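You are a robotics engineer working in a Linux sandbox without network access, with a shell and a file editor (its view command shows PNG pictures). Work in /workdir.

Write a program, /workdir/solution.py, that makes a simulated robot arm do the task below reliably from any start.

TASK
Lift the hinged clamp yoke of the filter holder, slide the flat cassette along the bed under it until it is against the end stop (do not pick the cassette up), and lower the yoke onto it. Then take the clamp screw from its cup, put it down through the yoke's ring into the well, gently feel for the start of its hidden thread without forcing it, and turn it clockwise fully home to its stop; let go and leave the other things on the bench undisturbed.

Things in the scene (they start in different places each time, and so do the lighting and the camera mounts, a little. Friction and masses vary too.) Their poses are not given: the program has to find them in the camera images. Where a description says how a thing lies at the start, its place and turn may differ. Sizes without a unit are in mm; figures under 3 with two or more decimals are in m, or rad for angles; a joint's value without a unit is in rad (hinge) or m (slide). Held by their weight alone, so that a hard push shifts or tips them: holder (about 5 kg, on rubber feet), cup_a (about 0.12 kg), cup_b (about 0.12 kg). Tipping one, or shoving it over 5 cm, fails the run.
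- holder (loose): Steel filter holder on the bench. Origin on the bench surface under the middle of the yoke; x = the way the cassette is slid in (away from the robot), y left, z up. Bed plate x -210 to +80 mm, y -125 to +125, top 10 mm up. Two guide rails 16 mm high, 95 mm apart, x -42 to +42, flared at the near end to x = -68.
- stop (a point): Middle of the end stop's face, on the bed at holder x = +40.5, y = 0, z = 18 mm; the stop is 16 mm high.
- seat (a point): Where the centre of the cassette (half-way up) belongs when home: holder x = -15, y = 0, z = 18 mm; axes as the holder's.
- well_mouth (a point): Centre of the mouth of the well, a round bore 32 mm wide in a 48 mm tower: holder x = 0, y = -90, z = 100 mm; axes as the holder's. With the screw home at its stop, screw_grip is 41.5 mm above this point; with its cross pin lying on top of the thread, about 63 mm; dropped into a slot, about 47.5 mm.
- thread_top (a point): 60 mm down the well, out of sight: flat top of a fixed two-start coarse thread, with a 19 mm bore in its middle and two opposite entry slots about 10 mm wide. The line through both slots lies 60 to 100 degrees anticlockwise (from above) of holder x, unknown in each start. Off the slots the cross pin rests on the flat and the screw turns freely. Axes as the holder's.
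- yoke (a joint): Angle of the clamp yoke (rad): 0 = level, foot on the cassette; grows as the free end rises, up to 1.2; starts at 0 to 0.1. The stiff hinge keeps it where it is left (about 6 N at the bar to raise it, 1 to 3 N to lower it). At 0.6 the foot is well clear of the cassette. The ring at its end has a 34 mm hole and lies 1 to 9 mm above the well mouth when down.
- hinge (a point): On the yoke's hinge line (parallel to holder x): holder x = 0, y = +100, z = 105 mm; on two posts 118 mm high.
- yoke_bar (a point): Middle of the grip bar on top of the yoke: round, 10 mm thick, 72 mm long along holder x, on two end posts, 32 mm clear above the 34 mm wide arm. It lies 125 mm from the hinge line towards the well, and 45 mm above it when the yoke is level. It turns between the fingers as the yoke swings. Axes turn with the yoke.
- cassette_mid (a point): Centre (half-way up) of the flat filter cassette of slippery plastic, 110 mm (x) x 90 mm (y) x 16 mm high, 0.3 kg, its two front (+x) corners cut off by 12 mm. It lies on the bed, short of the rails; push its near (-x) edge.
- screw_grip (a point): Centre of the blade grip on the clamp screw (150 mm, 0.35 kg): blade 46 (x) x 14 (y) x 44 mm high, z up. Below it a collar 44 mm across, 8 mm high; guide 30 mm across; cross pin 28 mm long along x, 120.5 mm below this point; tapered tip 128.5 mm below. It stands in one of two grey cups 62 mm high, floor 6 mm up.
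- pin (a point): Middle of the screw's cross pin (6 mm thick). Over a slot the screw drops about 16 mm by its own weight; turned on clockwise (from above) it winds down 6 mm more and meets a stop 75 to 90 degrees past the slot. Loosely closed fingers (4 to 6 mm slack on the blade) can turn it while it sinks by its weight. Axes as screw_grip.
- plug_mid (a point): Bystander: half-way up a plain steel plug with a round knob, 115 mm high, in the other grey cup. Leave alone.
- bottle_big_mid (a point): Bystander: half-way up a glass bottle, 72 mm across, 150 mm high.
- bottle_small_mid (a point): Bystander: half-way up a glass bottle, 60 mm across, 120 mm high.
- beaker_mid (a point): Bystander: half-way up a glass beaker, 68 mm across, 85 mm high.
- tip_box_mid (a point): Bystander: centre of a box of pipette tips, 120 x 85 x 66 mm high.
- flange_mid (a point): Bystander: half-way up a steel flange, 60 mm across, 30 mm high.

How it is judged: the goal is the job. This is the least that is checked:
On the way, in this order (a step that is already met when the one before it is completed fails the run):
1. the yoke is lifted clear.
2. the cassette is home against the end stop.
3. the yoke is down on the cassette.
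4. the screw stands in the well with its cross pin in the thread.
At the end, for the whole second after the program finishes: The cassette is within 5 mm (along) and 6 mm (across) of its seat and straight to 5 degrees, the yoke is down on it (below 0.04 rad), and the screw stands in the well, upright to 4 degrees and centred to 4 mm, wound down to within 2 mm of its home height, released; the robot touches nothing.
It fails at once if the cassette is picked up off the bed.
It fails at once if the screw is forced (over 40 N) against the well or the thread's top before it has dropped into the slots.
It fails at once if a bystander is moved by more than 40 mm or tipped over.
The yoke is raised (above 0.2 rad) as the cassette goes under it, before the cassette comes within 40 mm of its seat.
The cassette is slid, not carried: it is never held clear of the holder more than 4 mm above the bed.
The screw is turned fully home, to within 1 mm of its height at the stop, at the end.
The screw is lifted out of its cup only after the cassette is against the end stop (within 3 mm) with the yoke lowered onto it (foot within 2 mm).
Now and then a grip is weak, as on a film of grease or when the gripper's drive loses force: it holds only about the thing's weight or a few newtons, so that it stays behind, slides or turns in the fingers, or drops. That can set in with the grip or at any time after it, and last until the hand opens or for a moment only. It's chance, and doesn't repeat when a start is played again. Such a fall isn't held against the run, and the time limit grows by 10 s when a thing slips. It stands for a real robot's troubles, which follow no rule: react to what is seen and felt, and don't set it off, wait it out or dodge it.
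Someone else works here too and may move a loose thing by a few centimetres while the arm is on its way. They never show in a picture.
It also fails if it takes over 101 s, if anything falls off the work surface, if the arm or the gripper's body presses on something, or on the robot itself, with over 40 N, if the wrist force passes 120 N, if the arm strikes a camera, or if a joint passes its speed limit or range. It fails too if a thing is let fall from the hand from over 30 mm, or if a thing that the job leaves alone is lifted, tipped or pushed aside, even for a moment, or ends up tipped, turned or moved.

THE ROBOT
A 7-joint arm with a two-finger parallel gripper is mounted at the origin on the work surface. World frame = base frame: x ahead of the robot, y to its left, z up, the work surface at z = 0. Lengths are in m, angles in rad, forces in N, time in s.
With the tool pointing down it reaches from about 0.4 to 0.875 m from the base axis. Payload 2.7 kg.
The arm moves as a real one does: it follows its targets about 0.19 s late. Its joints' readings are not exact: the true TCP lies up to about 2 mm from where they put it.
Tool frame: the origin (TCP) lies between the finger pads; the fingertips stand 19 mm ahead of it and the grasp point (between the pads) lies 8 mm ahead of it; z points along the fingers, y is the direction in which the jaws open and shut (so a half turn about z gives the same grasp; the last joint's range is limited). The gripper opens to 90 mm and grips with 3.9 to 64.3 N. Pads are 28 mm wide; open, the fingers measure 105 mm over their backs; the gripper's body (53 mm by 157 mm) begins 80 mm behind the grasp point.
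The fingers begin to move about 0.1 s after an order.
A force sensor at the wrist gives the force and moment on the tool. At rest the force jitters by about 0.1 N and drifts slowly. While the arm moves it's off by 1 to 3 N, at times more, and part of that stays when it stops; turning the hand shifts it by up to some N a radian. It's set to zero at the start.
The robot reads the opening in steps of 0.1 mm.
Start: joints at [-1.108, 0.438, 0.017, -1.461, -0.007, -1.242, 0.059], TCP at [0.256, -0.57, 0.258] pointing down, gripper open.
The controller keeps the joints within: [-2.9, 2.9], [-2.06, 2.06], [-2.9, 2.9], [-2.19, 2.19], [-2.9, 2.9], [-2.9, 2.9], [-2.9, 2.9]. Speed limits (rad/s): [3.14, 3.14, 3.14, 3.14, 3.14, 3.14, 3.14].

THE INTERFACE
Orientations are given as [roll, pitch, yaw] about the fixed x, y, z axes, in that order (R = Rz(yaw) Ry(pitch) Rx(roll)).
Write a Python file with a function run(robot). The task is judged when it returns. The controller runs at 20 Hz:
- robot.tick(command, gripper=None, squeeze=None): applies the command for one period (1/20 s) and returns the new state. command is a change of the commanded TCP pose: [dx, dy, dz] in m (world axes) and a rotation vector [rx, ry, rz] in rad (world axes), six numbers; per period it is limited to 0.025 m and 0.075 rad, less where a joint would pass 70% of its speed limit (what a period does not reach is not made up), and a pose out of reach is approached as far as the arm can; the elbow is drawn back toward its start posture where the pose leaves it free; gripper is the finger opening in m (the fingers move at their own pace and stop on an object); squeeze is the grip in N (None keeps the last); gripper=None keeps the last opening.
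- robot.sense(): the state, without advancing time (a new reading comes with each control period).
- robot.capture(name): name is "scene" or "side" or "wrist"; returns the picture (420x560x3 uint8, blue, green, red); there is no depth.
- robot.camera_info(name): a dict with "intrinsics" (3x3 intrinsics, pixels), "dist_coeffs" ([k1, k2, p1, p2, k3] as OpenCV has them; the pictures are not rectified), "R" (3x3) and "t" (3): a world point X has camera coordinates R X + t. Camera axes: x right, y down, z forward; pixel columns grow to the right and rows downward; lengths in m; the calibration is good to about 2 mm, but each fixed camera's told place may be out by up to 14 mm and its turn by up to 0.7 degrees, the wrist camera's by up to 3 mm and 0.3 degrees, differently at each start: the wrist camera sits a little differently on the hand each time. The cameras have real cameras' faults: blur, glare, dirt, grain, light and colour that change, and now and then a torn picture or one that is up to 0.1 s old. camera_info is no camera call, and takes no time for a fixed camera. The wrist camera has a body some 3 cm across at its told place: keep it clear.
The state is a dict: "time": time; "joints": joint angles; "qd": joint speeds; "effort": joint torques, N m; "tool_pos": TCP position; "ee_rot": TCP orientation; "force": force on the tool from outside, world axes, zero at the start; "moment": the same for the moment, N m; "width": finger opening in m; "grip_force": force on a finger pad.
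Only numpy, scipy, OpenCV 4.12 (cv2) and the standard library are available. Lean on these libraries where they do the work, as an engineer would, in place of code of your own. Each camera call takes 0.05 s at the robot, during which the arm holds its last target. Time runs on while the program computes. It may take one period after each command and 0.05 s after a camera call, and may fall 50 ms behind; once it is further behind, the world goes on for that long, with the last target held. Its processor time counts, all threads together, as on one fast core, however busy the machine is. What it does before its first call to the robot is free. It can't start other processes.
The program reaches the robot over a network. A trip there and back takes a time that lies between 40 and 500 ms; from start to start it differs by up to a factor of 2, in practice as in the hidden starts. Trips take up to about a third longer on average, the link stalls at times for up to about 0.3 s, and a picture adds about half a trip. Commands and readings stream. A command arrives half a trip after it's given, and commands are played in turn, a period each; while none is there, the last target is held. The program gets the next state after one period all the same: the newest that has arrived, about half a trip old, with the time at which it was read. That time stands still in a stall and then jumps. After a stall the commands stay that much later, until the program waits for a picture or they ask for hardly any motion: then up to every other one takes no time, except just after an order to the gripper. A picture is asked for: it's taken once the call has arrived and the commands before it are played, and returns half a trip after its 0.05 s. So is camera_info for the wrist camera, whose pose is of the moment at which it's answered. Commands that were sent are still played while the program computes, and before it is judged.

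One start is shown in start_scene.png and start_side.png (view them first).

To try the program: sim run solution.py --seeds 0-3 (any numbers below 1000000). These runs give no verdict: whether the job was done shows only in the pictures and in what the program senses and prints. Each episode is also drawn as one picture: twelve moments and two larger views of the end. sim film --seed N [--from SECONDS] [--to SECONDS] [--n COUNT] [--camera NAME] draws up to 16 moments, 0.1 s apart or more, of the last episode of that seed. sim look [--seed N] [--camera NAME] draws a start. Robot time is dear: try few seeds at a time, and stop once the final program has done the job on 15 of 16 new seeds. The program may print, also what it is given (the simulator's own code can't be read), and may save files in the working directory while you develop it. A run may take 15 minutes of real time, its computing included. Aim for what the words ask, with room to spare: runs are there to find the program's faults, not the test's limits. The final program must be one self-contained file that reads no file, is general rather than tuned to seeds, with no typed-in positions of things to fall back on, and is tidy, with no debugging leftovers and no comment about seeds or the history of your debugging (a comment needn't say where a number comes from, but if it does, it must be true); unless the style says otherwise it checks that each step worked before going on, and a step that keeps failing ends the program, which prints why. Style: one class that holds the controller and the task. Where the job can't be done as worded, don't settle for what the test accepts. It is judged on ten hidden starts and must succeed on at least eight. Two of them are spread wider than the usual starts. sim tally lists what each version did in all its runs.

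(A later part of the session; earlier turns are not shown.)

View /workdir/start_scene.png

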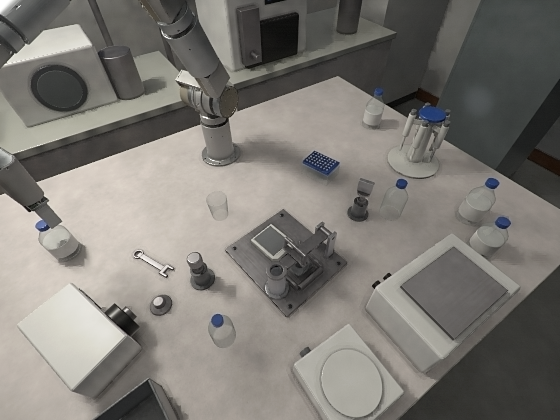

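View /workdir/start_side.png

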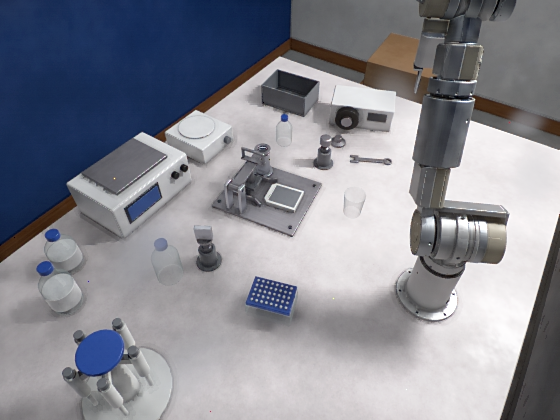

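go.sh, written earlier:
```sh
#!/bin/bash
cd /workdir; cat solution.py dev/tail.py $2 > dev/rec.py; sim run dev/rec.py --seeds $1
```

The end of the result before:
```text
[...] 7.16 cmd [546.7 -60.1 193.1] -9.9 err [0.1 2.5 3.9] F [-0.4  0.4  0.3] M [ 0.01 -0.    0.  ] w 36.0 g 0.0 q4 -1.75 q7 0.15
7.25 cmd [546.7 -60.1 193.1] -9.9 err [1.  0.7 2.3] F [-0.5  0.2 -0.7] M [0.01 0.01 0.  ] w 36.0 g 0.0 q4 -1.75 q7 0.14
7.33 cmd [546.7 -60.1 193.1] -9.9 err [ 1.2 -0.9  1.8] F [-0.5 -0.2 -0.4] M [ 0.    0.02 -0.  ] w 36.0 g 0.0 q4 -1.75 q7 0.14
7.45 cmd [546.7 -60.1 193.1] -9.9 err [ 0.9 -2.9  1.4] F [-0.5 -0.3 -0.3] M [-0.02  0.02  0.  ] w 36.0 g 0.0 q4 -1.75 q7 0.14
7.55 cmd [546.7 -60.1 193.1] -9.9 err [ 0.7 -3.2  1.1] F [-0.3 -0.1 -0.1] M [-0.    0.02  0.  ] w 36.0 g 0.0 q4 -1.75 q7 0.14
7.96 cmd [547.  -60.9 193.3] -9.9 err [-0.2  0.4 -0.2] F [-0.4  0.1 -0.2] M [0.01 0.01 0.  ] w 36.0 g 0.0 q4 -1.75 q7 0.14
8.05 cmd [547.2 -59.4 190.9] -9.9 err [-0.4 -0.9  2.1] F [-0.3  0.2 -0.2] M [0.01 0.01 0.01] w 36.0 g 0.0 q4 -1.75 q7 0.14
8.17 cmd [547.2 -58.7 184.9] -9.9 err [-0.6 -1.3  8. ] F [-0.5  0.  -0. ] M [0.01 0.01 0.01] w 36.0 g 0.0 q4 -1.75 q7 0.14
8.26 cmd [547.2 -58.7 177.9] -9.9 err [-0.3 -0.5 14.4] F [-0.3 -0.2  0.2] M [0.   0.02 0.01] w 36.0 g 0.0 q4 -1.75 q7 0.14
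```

```bash
cd /workdir && export OPENBLAS_NUM_THREADS=1; python3 - <<'E'
import sys; sys.path.insert(0,'dev')
from rv import *
R=load(0)
for r in R['views'][:2]: print(r['state']['time'],r['state']['tool_pos'],r['state']['ee_rot'])
for l in R['log'][:3]: print(l[0],l[2]['time'],l[2]['tool_pos'])
s=open('solution.py').read()
def rep(a,b):
    global s
    assert s.count(a)==1,a
    s=s.replace(a,b)
rep('''        view = make_view(self.robot.capture("wrist"), *self.lens)
        self.state = self.robot.sense()
        view.tool = tool_pose(self.measured())
''','''        before = self.measured()
        view = make_view(self.robot.capture("wrist"), *self.lens)
        self.state = self.robot.sense()
        view.tool = tool_pose(0.25 * before + 0.75 * self.measured())
''')
rep('''        self.q = self.measured()
        return view
''','''        if np.abs((self.measured() - self.q) * LEVER).max() > 0.006:
            self.say(f"rebased {np.round(self.measured() - self.q, 4)}")
            self.q = self.measured()    # part of a command was out of the arm's reach
        return view
''')
rep("(self.measured() - before) * (1, 1, 1, 0.2, 0.2, 0.2)","(self.measured() - before) * LEVER")
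rep("TRIES = 4\n","TRIES = 4\nLEVER = np.array([1, 1, 1, 0.2, 0.2, 0.2])    # weighs a pose's angles against its lengths\n")
rep('''        self.calibrate_camera()
''','''        self.calibrate_camera()
        self.state = self.robot.sense()
        self.q = self.measured()
''')
rep("grid([x[5]], [0], span(0.4, 0.1)), grid(span(0.06, 0.003), span(0.045, 0.003), span(0.033, 0.033)), most=100)",
    "grid([-0.15, -0.09, -0.03], [0], span(0.4, 0.1)), grid(span(0.03, 0.003), span(0.045, 0.003), span(0.033, 0.033)), most=100)")
a=s.index("    def slide_cassette"); b=s.index("        x, y, turn = self.holder[5:]")
s=s[:a]+'''    def slide_cassette(self):
        # The camera must face the robot to pass the yoke; the last joint stops short of a half turn.
        spot = self.on_holder((-0.14, 0, 0))
        skew = wrap(self.holder[3] - np.arctan2(spot[1], spot[0]))
        yaw = (-1 if skew > 0 else 1) * min(np.pi, YAW_RANGE + abs(skew))
        self.opening = 0.0
        self.travel(self.on_holder((-0.10, 0, TRAVEL_Z), 0.6 * yaw), self.on_holder((-0.11, 0, 0.30), yaw))
        self.see_holder(cassette=True)
        for _ in range(TRIES):
            self.push_cassette(yaw)
            self.travel(self.q + (0, 0, 0.07, 0, 0, 0), self.on_holder((-0.12, 0, 0.22), yaw),
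                        self.on_holder((-0.10, 0, 0.31), 0.93 * yaw))
            self.see_holder(cassette=True)
            x, y, turn = self.holder[5:]
            if abs(x - SEAT_X) < 0.002 and abs(y) < 0.005 and abs(turn) < 0.07:
                self.opening = BAR_OPENING
                self.travel(self.on_holder((-0.08, 0.02, TRAVEL_Z), 0.5 * yaw), self.at_bar(self.holder[4], 0.08))
                return
            self.say(f"the cassette is {(SEAT_X - x) / MM:.1f} mm short; trying again")
        raise RuntimeError("the cassette will not go home")

    def push_cassette(self, yaw):
'''+s[b:]
rep("np.clip(2.5 * (home - 0.004 - along), 0.007, 0.06)","np.clip(2.5 * (home - 0.002 - along), 0.011, 0.07)")
rep("self.set_fingers(0.0, 25.0)","self.set_fingers(0.0, 18.0)")
open('solution.py','w').write(s)
E
dev/go.sh 0
```

```text
0.2667 [ 0.2558 -0.5698  0.2566] [-3.1415  0.0017 -1.149 ]
0.4833 [ 0.2557 -0.5699  0.2567] [-3.1415  0.0016 -1.149 ]
[ 0.2558 -0.5699  0.257   0.0016  0.0006 -1.1491] 0.55 [ 0.2558 -0.5698  0.2566]
[ 0.2558 -0.5699  0.2589  0.0016  0.0006 -1.1491] 0.6 [ 0.2558 -0.5699  0.2566]
[ 0.2558 -0.5699  0.2635  0.0016  0.0006 -1.1491] 0.6417 [ 0.2558 -0.5699  0.2566]
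seed 0: ran (67.75 s, 2.08 s of it while the program computed)
  peaks (forces smoothed over 0.04 s; joint_speed as a share of its limit): {'wrist_N': 25.43, 'joint_speed': 0.45}
  printed:
       0.0 s  camera [ 2.4  3.   0.6  0.3 -1.3 -0.8] 0.66
       0.0 s  camera [ 2.4  2.9  0.6  0.2 -1.3 -0.9] 0.66
       3.5 s  bed [ 0.548 -0.038 -0.172] 0.61
       3.5 s  cup [ 0.367  0.217  0.     2.336 -0.003 -0.001] 0.68 0.45 0.21 merit 0.92
       3.5 s  cup [ 0.535 -0.136 -0.     2.849  0.001  0.001] 0.38 0.30 0.38 merit 0.30
       3.5 s  cup [ 0.641  0.349 -0.     2.896  0.001 -0.   ] 0.27 0.08 0.04 merit 0.20
       3.5 s  cup [ 0.47  -0.373  0.     1.78  -0.    -0.001] 0.65 0.23 0.53 merit 0.15
       5.9 s  holder [ 0.5506 -0.0395  0.0006 -0.1725  0.0475 -0.1302  0.004   0.0838] [0.58 0.54 0.81]
       7.8 s  holder [ 0.5509 -0.0383  0.0012 -0.1726  0.0714 -0.1301  0.0036  0.0851] [0.57 0.58 0.71]
       9.3 s  bar 0.0096 [ 0.18 -0.69  1.5  -0.1  -0.16 -0.01]
      11.1 s  swung to 1.000 give 0.0040 force [  0.4 -10.7   6.6] width 0.0096
      13.6 s  holder [ 0.5509 -0.0391  0.0006 -0.1754  0.9162 -0.1304  0.0029  0.0878] [0.61 0.55 0.77]
      17.2 s  holder [ 0.5514 -0.0403  0.0001 -0.1734  0.9322 -0.1308  0.0033  0.0873] [0.61 0.45 0.87]
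      22.8 s  pushed to 0.0053 force [-5.2  1.4  2.9]
      25.5 s  holder [ 0.5515 -0.04   -0.0004 -0.1712  0.9313 -0.0157 -0.0018 -0.0304] [0.65 0.49 0.75]
      29.9 s  holder [ 0.5507 -0.0388  0.0012 -0.1741  0.9193 -0.0151 -0.0014 -0.0278] [0.62 0.5  0.77]
      31.5 s  bar 0.0096 [-4.24  0.56  5.67  0.13  0.78  0.  ]
      34.7 s  swung to -0.009 give -0.0025 force [0.6 2.6 7.5] width 0.0096
      37.5 s  holder [ 0.5509 -0.0391  0.0009 -0.1733  0.0036 -0.0151 -0.0012 -0.0259] [0.59 0.6  0.79]
      40.8 s  cup [ 0.3733  0.2103 -0.0001  2.3234 -0.0069 -0.0013] 0.46 0.37 0.10 merit 0.73
      42.3 s  cup [ 0.3672  0.2157  0.0001  2.3909 -0.0012  0.0013] 0.60 0.51 0.34 merit 0.77
      44.3 s  blade 0.0138 [ 0.65  0.96  2.87  0.3  -0.2  -0.  ] 49.7
      46.2 s  held [-0.0019 -0.0001  0.0038 -0.0015  0.0257  0.0006] 0.59
      46.2 s  weight [-0.149  0.154 -2.866 -0.003  0.006 -0.001]
      49.6 s  held [-0.0016 -0.0001  0.0047 -0.0004 -0.0071  0.0004] 0.55
      49.6 s  holder [ 0.5507 -0.039  -0.0003 -0.1731 -0.002  -0.016  -0.0014 -0.0283] [0.58 0.62 0.85]
      51.1 s  held [-0.0025 -0.0001  0.0059 -0.0004  0.0174  0.0004] 0.58
      51.1 s  holder [ 0.5502 -0.0401 -0.0009 -0.1715  0.0014 -0.016  -0.0015 -0.0292] [0.58 0.62 0.84]
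      54.8 s  down to 0.0640 give [0. 0.] force [-0.1  0.2  0. ]
      59.4 s  in well [-0.0005  0.0009  0.0424  0.8102] 46 0.55
      62.3 s  stop at -16
      63.8 s  in well [0.0009 0.0015 0.0401 0.1486] 9 0.48
      66.2 s  in well [-0.001   0.0008  0.0378  0.0037] 0 0.39
    record 1 cpu 4.6
seed 0 drawn, picture: /workdir/pics/film_4_0.png
1 run
```

```bash
cd /workdir && export OPENBLAS_NUM_THREADS=1; python3 dev/rv.py 1 10 11 12 13 14 15 16 17; python3 dev/rv.py 1 t 43 46 3;echo;  python3 dev/rv.py 1 t 51 64 3
```

View /workdir/pics/a.png

View /workdir/pics/film_4_0.png

```text
43.12 cmd [367.3 215.9 154.4] 137.0 err [ 1.  -0.7 24. ] F [-0.2 -1.1  0.2] M [-0.04  0.01  0.01] w 50.0 g 0.0 q4 -2.06 q7 -1.78
43.26 cmd [367.3 215.9 142.7] 137.0 err [ 0.5 -0.5 24.5] F [ 0.  -1.   0.3] M [-0.03  0.01  0.  ] w 50.0 g 0.0 q4 -2.08 q7 -1.78
43.40 cmd [367.3 215.9 136.8] 137.0 err [ 0.3 -0.4 19. ] F [ 0.2 -1.2 -0.1] M [-0.03  0.    0.02] w 50.0 g 0.0 q4 -2.09 q7 -1.78
43.56 cmd [367.3 215.9 136.6] 137.0 err [ 0.1 -0.5  7.8] F [ 0.1 -0.8 -0.5] M [-0.02  0.    0.01] w 50.0 g 0.0 q4 -2.10 q7 -1.78
43.71 cmd [367.3 215.9 136.6] 137.0 err [-0.1 -0.5  2.3] F [-0.1 -1.1 -0.2] M [-0.03  0.02  0.01] w 50.0 g 0.0 q4 -2.10 q7 -1.79
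43.86 cmd [367.3 215.9 136.6] 137.0 err [ 0.1 -0.4  1.2] F [-0.3 -0.9  0. ] M [-0.02  0.02  0.01] w 50.0 g 0.0 q4 -2.10 q7 -1.79
44.01 cmd [367.3 215.9 136.6] 137.0 err [-0.2 -0.6  0.8] F [-0.1 -1.2  0.1] M [-0.03  0.01  0.01] w 40.8 g 0.0 q4 -2.10 q7 -1.79
44.15 cmd [367.3 215.9 136.6] 137.0 err [-0.5 -0.8  0.5] F [-0.  -1.2 -0.1] M [-0.02  0.01  0.  ] w 24.2 g 0.0 q4 -2.10 q7 -1.79
44.30 cmd [367.3 215.9 136.6] 137.0 err [-0.5 -0.8  0.4] F [ 0.5 -0.2  2.4] M [ 0.24 -0.15  0.01] w 13.8 g 49.7 q4 -2.10 q7 -1.79
44.45 cmd [367.3 215.9 137.3] 137.0 err [-0.7 -0.8 -0.3] F [1.7 0.7 3.6] M [ 0.48 -0.58  0.02] w 13.8 g 49.7 q4 -2.10 q7 -1.79
44.59 cmd [367.3 215.9 144.6] 137.0 err [-0.5 -0.8 -7.6] F [ 0.8 -0.2  3.7] M [ 0.21 -0.19  0.02] w 13.8 g 49.7 q4 -2.10 q7 -1.80
44.76 cmd [367.3 215.9 160.6] 137.0 err [ -0.4  -0.8 -23.6] F [-0.4 -1.  -1.4] M [-0.    0.05  0.01] w 13.8 g 49.7 q4 -2.10 q7 -1.80
44.88 cmd [367.3 215.9 178.6] 137.0 err [ -1.   -1.1 -40.5] F [ 0.5 -0.9 -4. ] M [ 0.05 -0.1   0.02] w 13.8 g 49.7 q4 -2.10 q7 -1.80
45.03 cmd [367.3 215.9 196.2] 137.0 err [ -1.2  -1.3 -49. ] F [ 0.  -0.9 -3.3] M [-0.03  0.01  0.01] w 13.8 g 49.7 q4 -2.08 q7 -1.80
45.21 cmd [367.3 215.9 208.4] 137.0 err [ -0.2  -0.3 -40.1] F [-0.2 -1.5 -3. ] M [-0.02 -0.    0.01] w 13.8 g 49.7 q4 -2.06 q7 -1.80
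45.33 cmd [367.3 215.9 211.5] 137.0 err [ -0.1   0.2 -27.5] F [ 0.1 -0.9 -3.6] M [-0.04  0.01  0.01] w 13.8 g 49.7 q4 -2.04 q7 -1.80
45.50 cmd [367.3 215.9 211.6] 137.0 err [ -0.    0.6 -10.1] F [-0.4 -1.6 -2.9] M [-0.03  0.01  0.  ] w 13.8 g 49.7 q4 -2.02 q7 -1.80
45.56 cmd [367.3 215.9 211.6] 137.0 err [-0.   0.6 -6. ] F [-0.4 -1.6 -2.8] M [-0.03  0.01  0.01] w 13.8 g 49.7 q4 -2.01 q7 -1.80
45.81 cmd [367.3 215.9 211.6] 137.0 err [-0.1 -0.2  0.1] F [-0.2 -1.  -3.2] M [-0.03  0.01  0.01] w 13.8 g 49.7 q4 -2.01 q7 -1.79

51.36 cmd [ 534.4 -126.2  252.1] 108.2 err [ 0.7 -0.   1.4] F [-0.5 -1.1 -3.5] M [-0.05  0.01  0.01] w 13.8 g 49.7 q4 -1.64 q7 -2.11
51.52 cmd [ 534.2 -126.2  250.1] 108.2 err [ 0.9 -0.5  2.8] F [ 0.  -0.5 -3.2] M [-0.   -0.01  0.01] w 13.8 g 49.7 q4 -1.64 q7 -2.11
51.67 cmd [ 534.2 -126.2  246.4] 108.2 err [-0.4 -3.1  4.7] F [-0.6 -1.3 -3.7] M [-0.07  0.04  0.01] w 13.8 g 49.7 q4 -1.65 q7 -2.10
51.82 cmd [ 534.2 -126.2  242.6] 108.2 err [-0.4 -2.4  7.4] F [-0.2 -1.4 -3.2] M [-0.    0.02  0.01] w 13.8 g 49.7 q4 -1.65 q7 -2.09
51.98 cmd [ 534.2 -126.2  238.9] 108.2 err [ 0.  -0.7  8.5] F [-0.7 -1.3 -3.6] M [-0.01  0.04  0.01] w 13.8 g 49.7 q4 -1.66 q7 -2.09
52.12 cmd [ 534.2 -126.2  235.1] 108.2 err [0.5 1.1 9.8] F [-0.8 -1.3 -3.8] M [-0.01  0.04  0.01] w 13.8 g 49.7 q4 -1.67 q7 -2.09
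52.27 cmd [ 534.2 -126.2  231.4] 108.2 err [ 0.8  2.1 11. ] F [-0.4 -1.1 -3.9] M [0.01 0.02 0.01] w 13.8 g 49.7 q4 -1.67 q7 -2.09
52.42 cmd [ 534.2 -126.2  227.6] 108.2 err [ 0.6  1.  11.7] F [-0.7 -1.5 -2.9] M [-0.02  0.05  0.01] w 13.8 g 49.7 q4 -1.68 q7 -2.09
52.56 cmd [ 534.2 -126.2  223.9] 108.2 err [ 0.3  0.2 10.6] F [-0.1 -1.4 -3.2] M [-0.01  0.04  0.01] w 13.8 g 49.7 q4 -1.68 q7 -2.09
52.71 cmd [ 534.2 -126.2  220.1] 108.2 err [ 0.2 -0.3  9.5] F [-0.1 -1.  -3.5] M [-0.01  0.03  0.01] w 13.8 g 49.7 q4 -1.69 q7 -2.09
52.84 cmd [ 534.2 -126.2  216.4] 108.2 err [ 0.1 -0.4  9.5] F [ 0.1 -1.  -3.4] M [-0.01  0.02  0.02] w 13.8 g 49.7 q4 -1.69 q7 -2.08
53.02 cmd [ 534.2 -126.2  212.6] 108.2 err [ 0.1 -0.4  8.8] F [-0.3 -0.9 -3.2] M [0.   0.02 0.01] w 13.8 g 49.7 q4 -1.70 q7 -2.08
53.17 cmd [ 534.2 -126.2  208.9] 108.2 err [ 0.2 -0.4  8.8] F [-0.5 -0.9 -2.8] M [0.01 0.03 0.01] w 13.8 g 49.7 q4 -1.71 q7 -2.08
53.30 cmd [ 534.2 -126.2  205.1] 108.2 err [ 0.1 -0.4  9.2] F [-0.2 -1.1 -3.3] M [0.01 0.02 0.01] w 13.8 g 49.7 q4 -1.71 q7 -2.08
53.46 cmd [ 534.2 -126.2  201.4] 108.2 err [ 0.1 -0.4  9. ] F [-0.6 -0.8 -2.7] M [0.01 0.04 0.01] w 13.8 g 49.7 q4 -1.72 q7 -2.08
53.60 cmd [ 534.2 -126.2  197.6] 108.2 err [ 0.1 -0.3  9.2] F [-0.5 -1.  -3.8] M [0.   0.03 0.01] w 13.8 g 49.7 q4 -1.72 q7 -2.08
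53.77 cmd [ 534.2 -126.2  193.9] 108.2 err [ 0.1 -0.4  8.8] F [-0.9 -1.2 -3.4] M [-0.01  0.04  0.01] w 13.8 g 49.7 q4 -1.73 q7 -2.08
53.92 cmd [ 534.2 -126.2  190.1] 108.2 err [ 0.2 -0.4  8.8] F [-0.5 -1.2 -3.5] M [-0.01  0.03  0.01] w 13.8 g 49.7 q4 -1.73 q7 -2.08
54.04 cmd [ 534.2 -126.2  186.4] 108.2 err [ 0.1 -0.4  9.4] F [-0.6 -1.1 -3. ] M [0.   0.02 0.01] w 13.8 g 49.7 q4 -1.74 q7 -2.08
54.21 cmd [ 534.2 -126.2  182.6] 108.2 err [ 0.2 -0.3  9. ] F [-0.6 -1.2 -3. ] M [0.   0.03 0.01] w 13.8 g 49.7 q4 -1.74 q7 -2.08
54.36 cmd [ 534.2 -126.2  178.9] 108.2 err [ 0.1 -0.3  9. ] F [-0.6 -0.8 -3.4] M [-0.    0.04  0.01] w 13.8 g 49.7 q4 -1.75 q7 -2.08
54.51 cmd [ 534.2 -126.2  175.1] 108.2 err [ 0.1 -0.3  9. ] F [-0.4 -0.9 -3.2] M [0.   0.02 0.01] w 13.8 g 49.7 q4 -1.75 q7 -2.08
54.66 cmd [ 534.2 -126.2  171.4] 108.2 err [ 0.1 -0.4  9. ] F [-0.7 -0.9 -3.6] M [-0.    0.02  0.01] w 13.8 g 49.7 q4 -1.75 q7 -2.08
54.80 cmd [ 534.2 -126.2  168.9] 108.2 err [ 0.1 -0.4  8. ] F [-0.5 -1.1 -3.2] M [0.   0.03 0.02] w 13.8 g 49.7 q4 -1.76 q7 -2.08
54.97 cmd [ 534.2 -126.2  168.9] 108.2 err [ 0.1 -0.4  3.8] F [-0.8 -0.9 -3.4] M [0.   0.04 0.02] w 13.8 g 49.7 q4 -1.76 q7 -2.08
55.11 cmd [ 534.2 -126.2  168.9] 108.2 err [ 0.1 -0.3  1.5] F [ 3.5 -1.5 -5.6] M [ 0.17 -0.37  0.01] w 13.9 g 25.0 q4 -1.77 q7 -2.08
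55.27 cmd [ 534.2 -126.2  168.9] 108.2 err [ 0.3 -0.5  1.1] F [-0.9 -1.1 -0.8] M [-0.02  0.05  0.  ] w 17.2 g 0.1 q4 -1.77 q7 -2.07
55.41 cmd [ 534.2 -126.2  168.9] 108.2 err [ 0.4 -0.5  1.1] F [-0.4 -0.8  0. ] M [-0.    0.03  0.01] w 18.9 g 0.0 q4 -1.77 q7 -2.07
55.57 cmd [ 534.2 -126.2  168.9] 108.2 err [ 0.5 -0.5  1.1] F [-0.2 -0.8 -0.1] M [-0.01  0.03  0.01] w 19.0 g 0.0 q4 -1.77 q7 -2.07
55.72 cmd [ 534.2 -126.2  168.9] 106.8 err [ 0.3 -0.5  0.6] F [-0.5 -0.9 -0.1] M [-0.    0.03  0.01] w 19.0 g 0.0 q4 -1.77 q7 -2.07
55.87 cmd [ 534.2 -126.2  168.9] 102.5 err [ 0.  -1.9  0.4] F [ 0.  -1.   0.1] M [-0.04 -0.04  0.01] w 19.0 g 0.0 q4 -1.77 q7 -2.08
55.99 cmd [ 534.2 -126.2  168.9] 98.2 err [-1.8 -0.3 -0.7] F [-0.2 -1.   0.3] M [-0.03 -0.02  0.02] w 19.0 g 0.1 q4 -1.77 q7 -2.06
56.17 cmd [ 534.2 -126.2  168.9] 93.9 err [-0.4  1.1 -0.9] F [-0.6 -1.  -0.3] M [-0.04  0.01  0.  ] w 19.0 g 0.0 q4 -1.76 q7 -2.00
56.33 cmd [ 534.2 -126.2  168.9] 89.6 err [-0.6  0.6 -1. ] F [-0.5 -1.1 -0.3] M [-0.03  0.02  0.01] w 19.0 g 0.0 q4 -1.76 q7 -1.93
56.47 cmd [ 534.2 -126.2  168.9] 85.3 err [-0.7  0.5 -1. ] F [-0.7 -1.4  0.2] M [-0.03  0.02  0.02] w 19.0 g 0.0 q4 -1.76 q7 -1.87
56.61 cmd [ 534.2 -126.2  168.9] 81.0 err [-0.7  0.5 -1. ] F [-0.4 -1.   0.1] M [-0.02  0.03  0.02] w 19.0 g 0.0 q4 -1.76 q7 -1.80
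56.75 cmd [ 534.2 -126.2  168.9] 76.7 err [-0.7  0.5 -1. ] F [-0.4 -1.2  0.3] M [-0.    0.02  0.04] w 19.0 g 0.6 q4 -1.75 q7 -1.73
56.91 cmd [ 534.2 -126.2  168.9] 72.4 err [-0.6  0.5 -1. ] F [-0.3 -1.   0.7] M [-0.    0.02  0.04] w 19.0 g 0.6 q4 -1.75 q7 -1.66
57.07 cmd [ 534.2 -126.2  168.9] 68.1 err [-0.6  0.5 -1. ] F [-0.9 -0.3  0.3] M [0.01 0.01 0.03] w 19.0 g 0.6 q4 -1.75 q7 -1.59
57.20 cmd [ 534.2 -126.2  168.9] 63.8 err [-0.6  0.5 -1. ] F [-0.7 -0.9  0.1] M [-0.01  0.    0.02] w 19.0 g 0.6 q4 -1.75 q7 -1.52
57.36 cmd [ 534.2 -126.2  168.9] 59.5 err [-0.6  0.5 -1.1] F [-0.6 -0.8 -0.1] M [-0.01 -0.01  0.02] w 19.0 g 0.5 q4 -1.75 q7 -1.45
57.51 cmd [ 534.2 -126.2  168.9] 55.2 err [-0.6  0.6 -1.1] F [-0.4 -0.7  0.2] M [ 0.03 -0.01  0.04] w 19.0 g 0.9 q4 -1.75 q7 -1.38
57.65 cmd [ 534.2 -126.2  168.9] 50.9 err [-0.6  0.6 -1.1] F [-1.1 -0.6  0.2] M [ 0.05 -0.    0.05] w 19.0 g 0.9 q4 -1.74 q7 -1.31
57.83 cmd [ 534.2 -126.2  168.9] 46.6 err [-0.6  0.7 -1.1] F [-0.8 -0.3  0.5] M [ 0.07 -0.02  0.04] w 19.0 g 1.0 q4 -1.74 q7 -1.23
57.97 cmd [ 534.2 -126.2  168.9] 42.3 err [-0.6  0.7 -1.1] F [-0.5  0.2 -0.2] M [ 0.07 -0.02  0.04] w 19.0 g 0.9 q4 -1.74 q7 -1.16
58.09 cmd [ 534.2 -126.2  168.9] 38.0 err [-0.6  0.7 -1.2] F [-0.7 -0.3  0.1] M [ 0.05 -0.01  0.03] w 19.0 g 0.6 q4 -1.74 q7 -1.10
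58.26 cmd [ 534.2 -126.2  168.9] 33.7 err [-0.7  0.7 -1.3] F [-1.   0.1 -0.1] M [ 0.04 -0.01  0.03] w 19.0 g 0.7 q4 -1.74 q7 -1.02
58.42 cmd [ 534.2 -126.2  168.9] 29.4 err [-0.7  0.7 -1.3] F [-0.4  0.1 -0.2] M [ 0.05 -0.03  0.03] w 19.0 g 0.8 q4 -1.74 q7 -0.94
58.57 cmd [ 534.2 -126.2  168.9] 29.4 err [-0.7  0.6 -1.3] F [-0.6 -0.1 -0.1] M [ 0.03 -0.02  0.02] w 19.0 g 0.4 q4 -1.74 q7 -0.87
58.72 cmd [ 534.2 -126.2  168.9] 29.4 err [-0.8  0.5 -1.3] F [-1.1 -0.  -0.1] M [0.01 0.03 0.01] w 19.0 g 0.0 q4 -1.74 q7 -0.81
58.85 cmd [ 534.2 -126.2  168.9] 29.4 err [-0.6  0.5 -1. ] F [-0.7  0.3 -0.3] M [0.01 0.02 0.  ] w 19.0 g 0.0 q4 -1.74 q7 -0.79
59.02 cmd [ 534.2 -126.2  168.9] 29.4 err [-0.7 -0.  -0.9] F [-1.2  0.   0.3] M [0.01 0.04 0.01] w 19.0 g 0.0 q4 -1.73 q7 -0.78
59.17 cmd [ 534.2 -126.2  168.9] 29.4 err [-0.1 -0.5 -1.4] F [-0.7 -0.3 -0.1] M [-0.    0.03  0.01] w 19.0 g 0.0 q4 -1.73 q7 -0.78
59.66 cmd [ 534.2 -126.2  165.1] 29.4 err [ 1.4 -0.6  5.6] F [-0.8  0.1 -0.1] M [ 0.    0.03 -0.  ] w 19.0 g 0.0 q4 -1.74 q7 -0.77
59.79 cmd [ 534.2 -126.2  157.8] 29.4 err [ 0.1 -0.4 12. ] F [-1.1 -0.4 -0. ] M [-0.01  0.02 -0.01] w 19.0 g 0.0 q4 -1.74 q7 -0.77
59.96 cmd [ 534.2 -126.2  154.9] 29.4 err [-0.  -0.2 12. ] F [-0.5 -0.7 -0.1] M [-0.01  0.01  0.01] w 19.0 g 0.0 q4 -1.75 q7 -0.76
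60.10 cmd [ 534.2 -126.2  154.9] 26.0 err [ 0.4 -0.3  8.2] F [-0.4 -0.7 -0.3] M [-0.01  0.02  0.01] w 19.0 g 0.0 q4 -1.75 q7 -0.76
60.26 cmd [ 534.2 -126.2  154.9] 22.5 err [ 0.1 -0.2  3.5] F [-0.8  0.   0.2] M [0.   0.04 0.01] w 19.0 g 0.0 q4 -1.76 q7 -0.74
60.41 cmd [ 534.2 -126.2  154.9] 19.1 err [ 0.3 -0.3  1.5] F [-1.2 -0.2  0.1] M [0.   0.03 0.01] w 19.0 g 0.0 q4 -1.76 q7 -0.70
60.56 cmd [ 534.2 -126.2  154.9] 15.7 err [ 0.2 -0.1  0.6] F [-0.8 -0.5 -0.3] M [-0.01  0.02  0.01] w 19.0 g 0.0 q4 -1.76 q7 -0.65
60.71 cmd [ 534.2 -126.2  154.9] 12.2 err [-0.3 -0.4  0.2] F [-0.8 -0.4 -0. ] M [-0.02  0.    0.01] w 19.0 g 0.0 q4 -1.76 q7 -0.59
60.86 cmd [ 534.2 -126.2  154.9] 8.8 err [-0.8 -0.4 -0.1] F [-0.4 -0.4 -0.1] M [-0.01  0.01  0.01] w 19.0 g 0.0 q4 -1.76 q7 -0.53
60.99 cmd [ 534.2 -126.2  154.9] 5.4 err [-1.2 -0.3 -0.4] F [-0.1 -0.5  0.4] M [-0.01  0.    0.  ] w 19.0 g 0.0 q4 -1.76 q7 -0.48
61.13 cmd [ 534.2 -126.2  154.9] 1.9 err [-1.6 -0.3 -0.7] F [-0.5 -0.5 -0.1] M [-0.01  0.01  0.01] w 19.0 g 0.0 q4 -1.76 q7 -0.43
61.30 cmd [ 534.2 -126.2  154.9] -1.5 err [-2.  -0.2 -1.1] F [-0.6 -0.1  0.1] M [0.   0.02 0.01] w 19.0 g 0.0 q4 -1.76 q7 -0.36
61.46 cmd [ 534.2 -126.2  154.9] -5.0 err [-2.4 -0.2 -1.4] F [-1.2 -0.2  0.3] M [0.01 0.01 0.01] w 19.0 g 0.0 q4 -1.76 q7 -0.30
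61.61 cmd [ 534.2 -126.2  154.9] -8.4 err [-2.8 -0.1 -1.7] F [-1.   0.2 -0.2] M [0.01 0.03 0.01] w 19.0 g 0.0 q4 -1.76 q7 -0.25
61.71 cmd [ 534.2 -126.2  154.9] -11.8 err [-3.  -0.1 -1.8] F [-0.7 -0.1 -0.4] M [0.01 0.03 0.01] w 19.0 g 0.0 q4 -1.76 q7 -0.21
61.91 cmd [ 534.2 -126.2  154.9] -15.3 err [-3.4 -0.1 -2.1] F [-0.3  0.4  1. ] M [ 0.01 -0.03  0.03] w 19.0 g 0.7 q4 -1.76 q7 -0.13
62.06 cmd [ 534.2 -126.2  154.9] -18.7 err [-3.2 -0.1 -2. ] F [-0.4 -0.2  0.1] M [-0.01 -0.05  0.06] w 19.0 g 1.4 q4 -1.76 q7 -0.07
62.20 cmd [ 534.2 -126.2  154.9] -22.1 err [-3.1 -0.1 -2. ] F [-0.6 -0.   0.1] M [-0.03 -0.03  0.17] w 19.0 g 4.2 q4 -1.75 q7 -0.02
62.27 cmd [ 534.2 -126.2  154.9] -25.6 err [-3.1 -0.1 -2.1] F [-0.4  0.2  0.1] M [-0.02 -0.04  0.28] w 19.1 g 6.7 q4 -1.75 q7 0.01
62.48 cmd [ 534.2 -126.2  154.9] -23.0 err [-2.9  0.  -2.1] F [-0.7 -0.3  0.2] M [-0.02 -0.04  0.7 ] w 19.3 g 18.0 q4 -1.75 q7 0.09
62.65 cmd [ 534.2 -126.2  154.9] -17.9 err [-2.4 -0.1 -1.9] F [-1.6  0.  -6.2] M [-0.05  0.29  1.05] w 19.6 g 29.1 q4 -1.75 q7 0.14
62.79 cmd [ 534.2 -126.2  154.9] -14.3 err [-2.2 -0.3 -1.8] F [-1.5  0.8 -8. ] M [0.08 0.33 0.91] w 19.6 g 25.3 q4 -1.75 q7 0.14
62.95 cmd [ 534.2 -126.2  154.9] -14.1 err [-1.1 -1.1 -2. ] F [-4.   0.5  2.3] M [-0.02  0.98  0.33] w 19.3 g 10.8 q4 -1.75 q7 0.09
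63.11 cmd [ 534.2 -126.2  154.9] -14.1 err [ 0.8 -1.1 -1.5] F [-3.8 -0.7 -3. ] M [-0.21  0.75  0.11] w 19.1 g 4.3 q4 -1.75 q7 0.04
63.26 cmd [ 534.2 -126.2  154.9] -14.1 err [ 1.3 -0.7 -0.4] F [-1.2 -0.8 -4.3] M [-0.19  0.15  0.09] w 19.0 g 2.8 q4 -1.75 q7 0.01
63.41 cmd [ 534.2 -126.2  154.9] -14.1 err [ 0.8 -0.1  0.5] F [-0.6 -0.4 -4.2] M [-0.14  0.04  0.08] w 19.0 g 2.8 q4 -1.76 q7 0.01
63.94 cmd [ 534.2 -126.2  154.9] -14.1 err [ 0.3 -0.3  1. ] F [-0.4 -0.2 -4.2] M [-0.05 -0.03  0.09] w 19.0 g 2.9 q4 -1.76 q7 0.01
```

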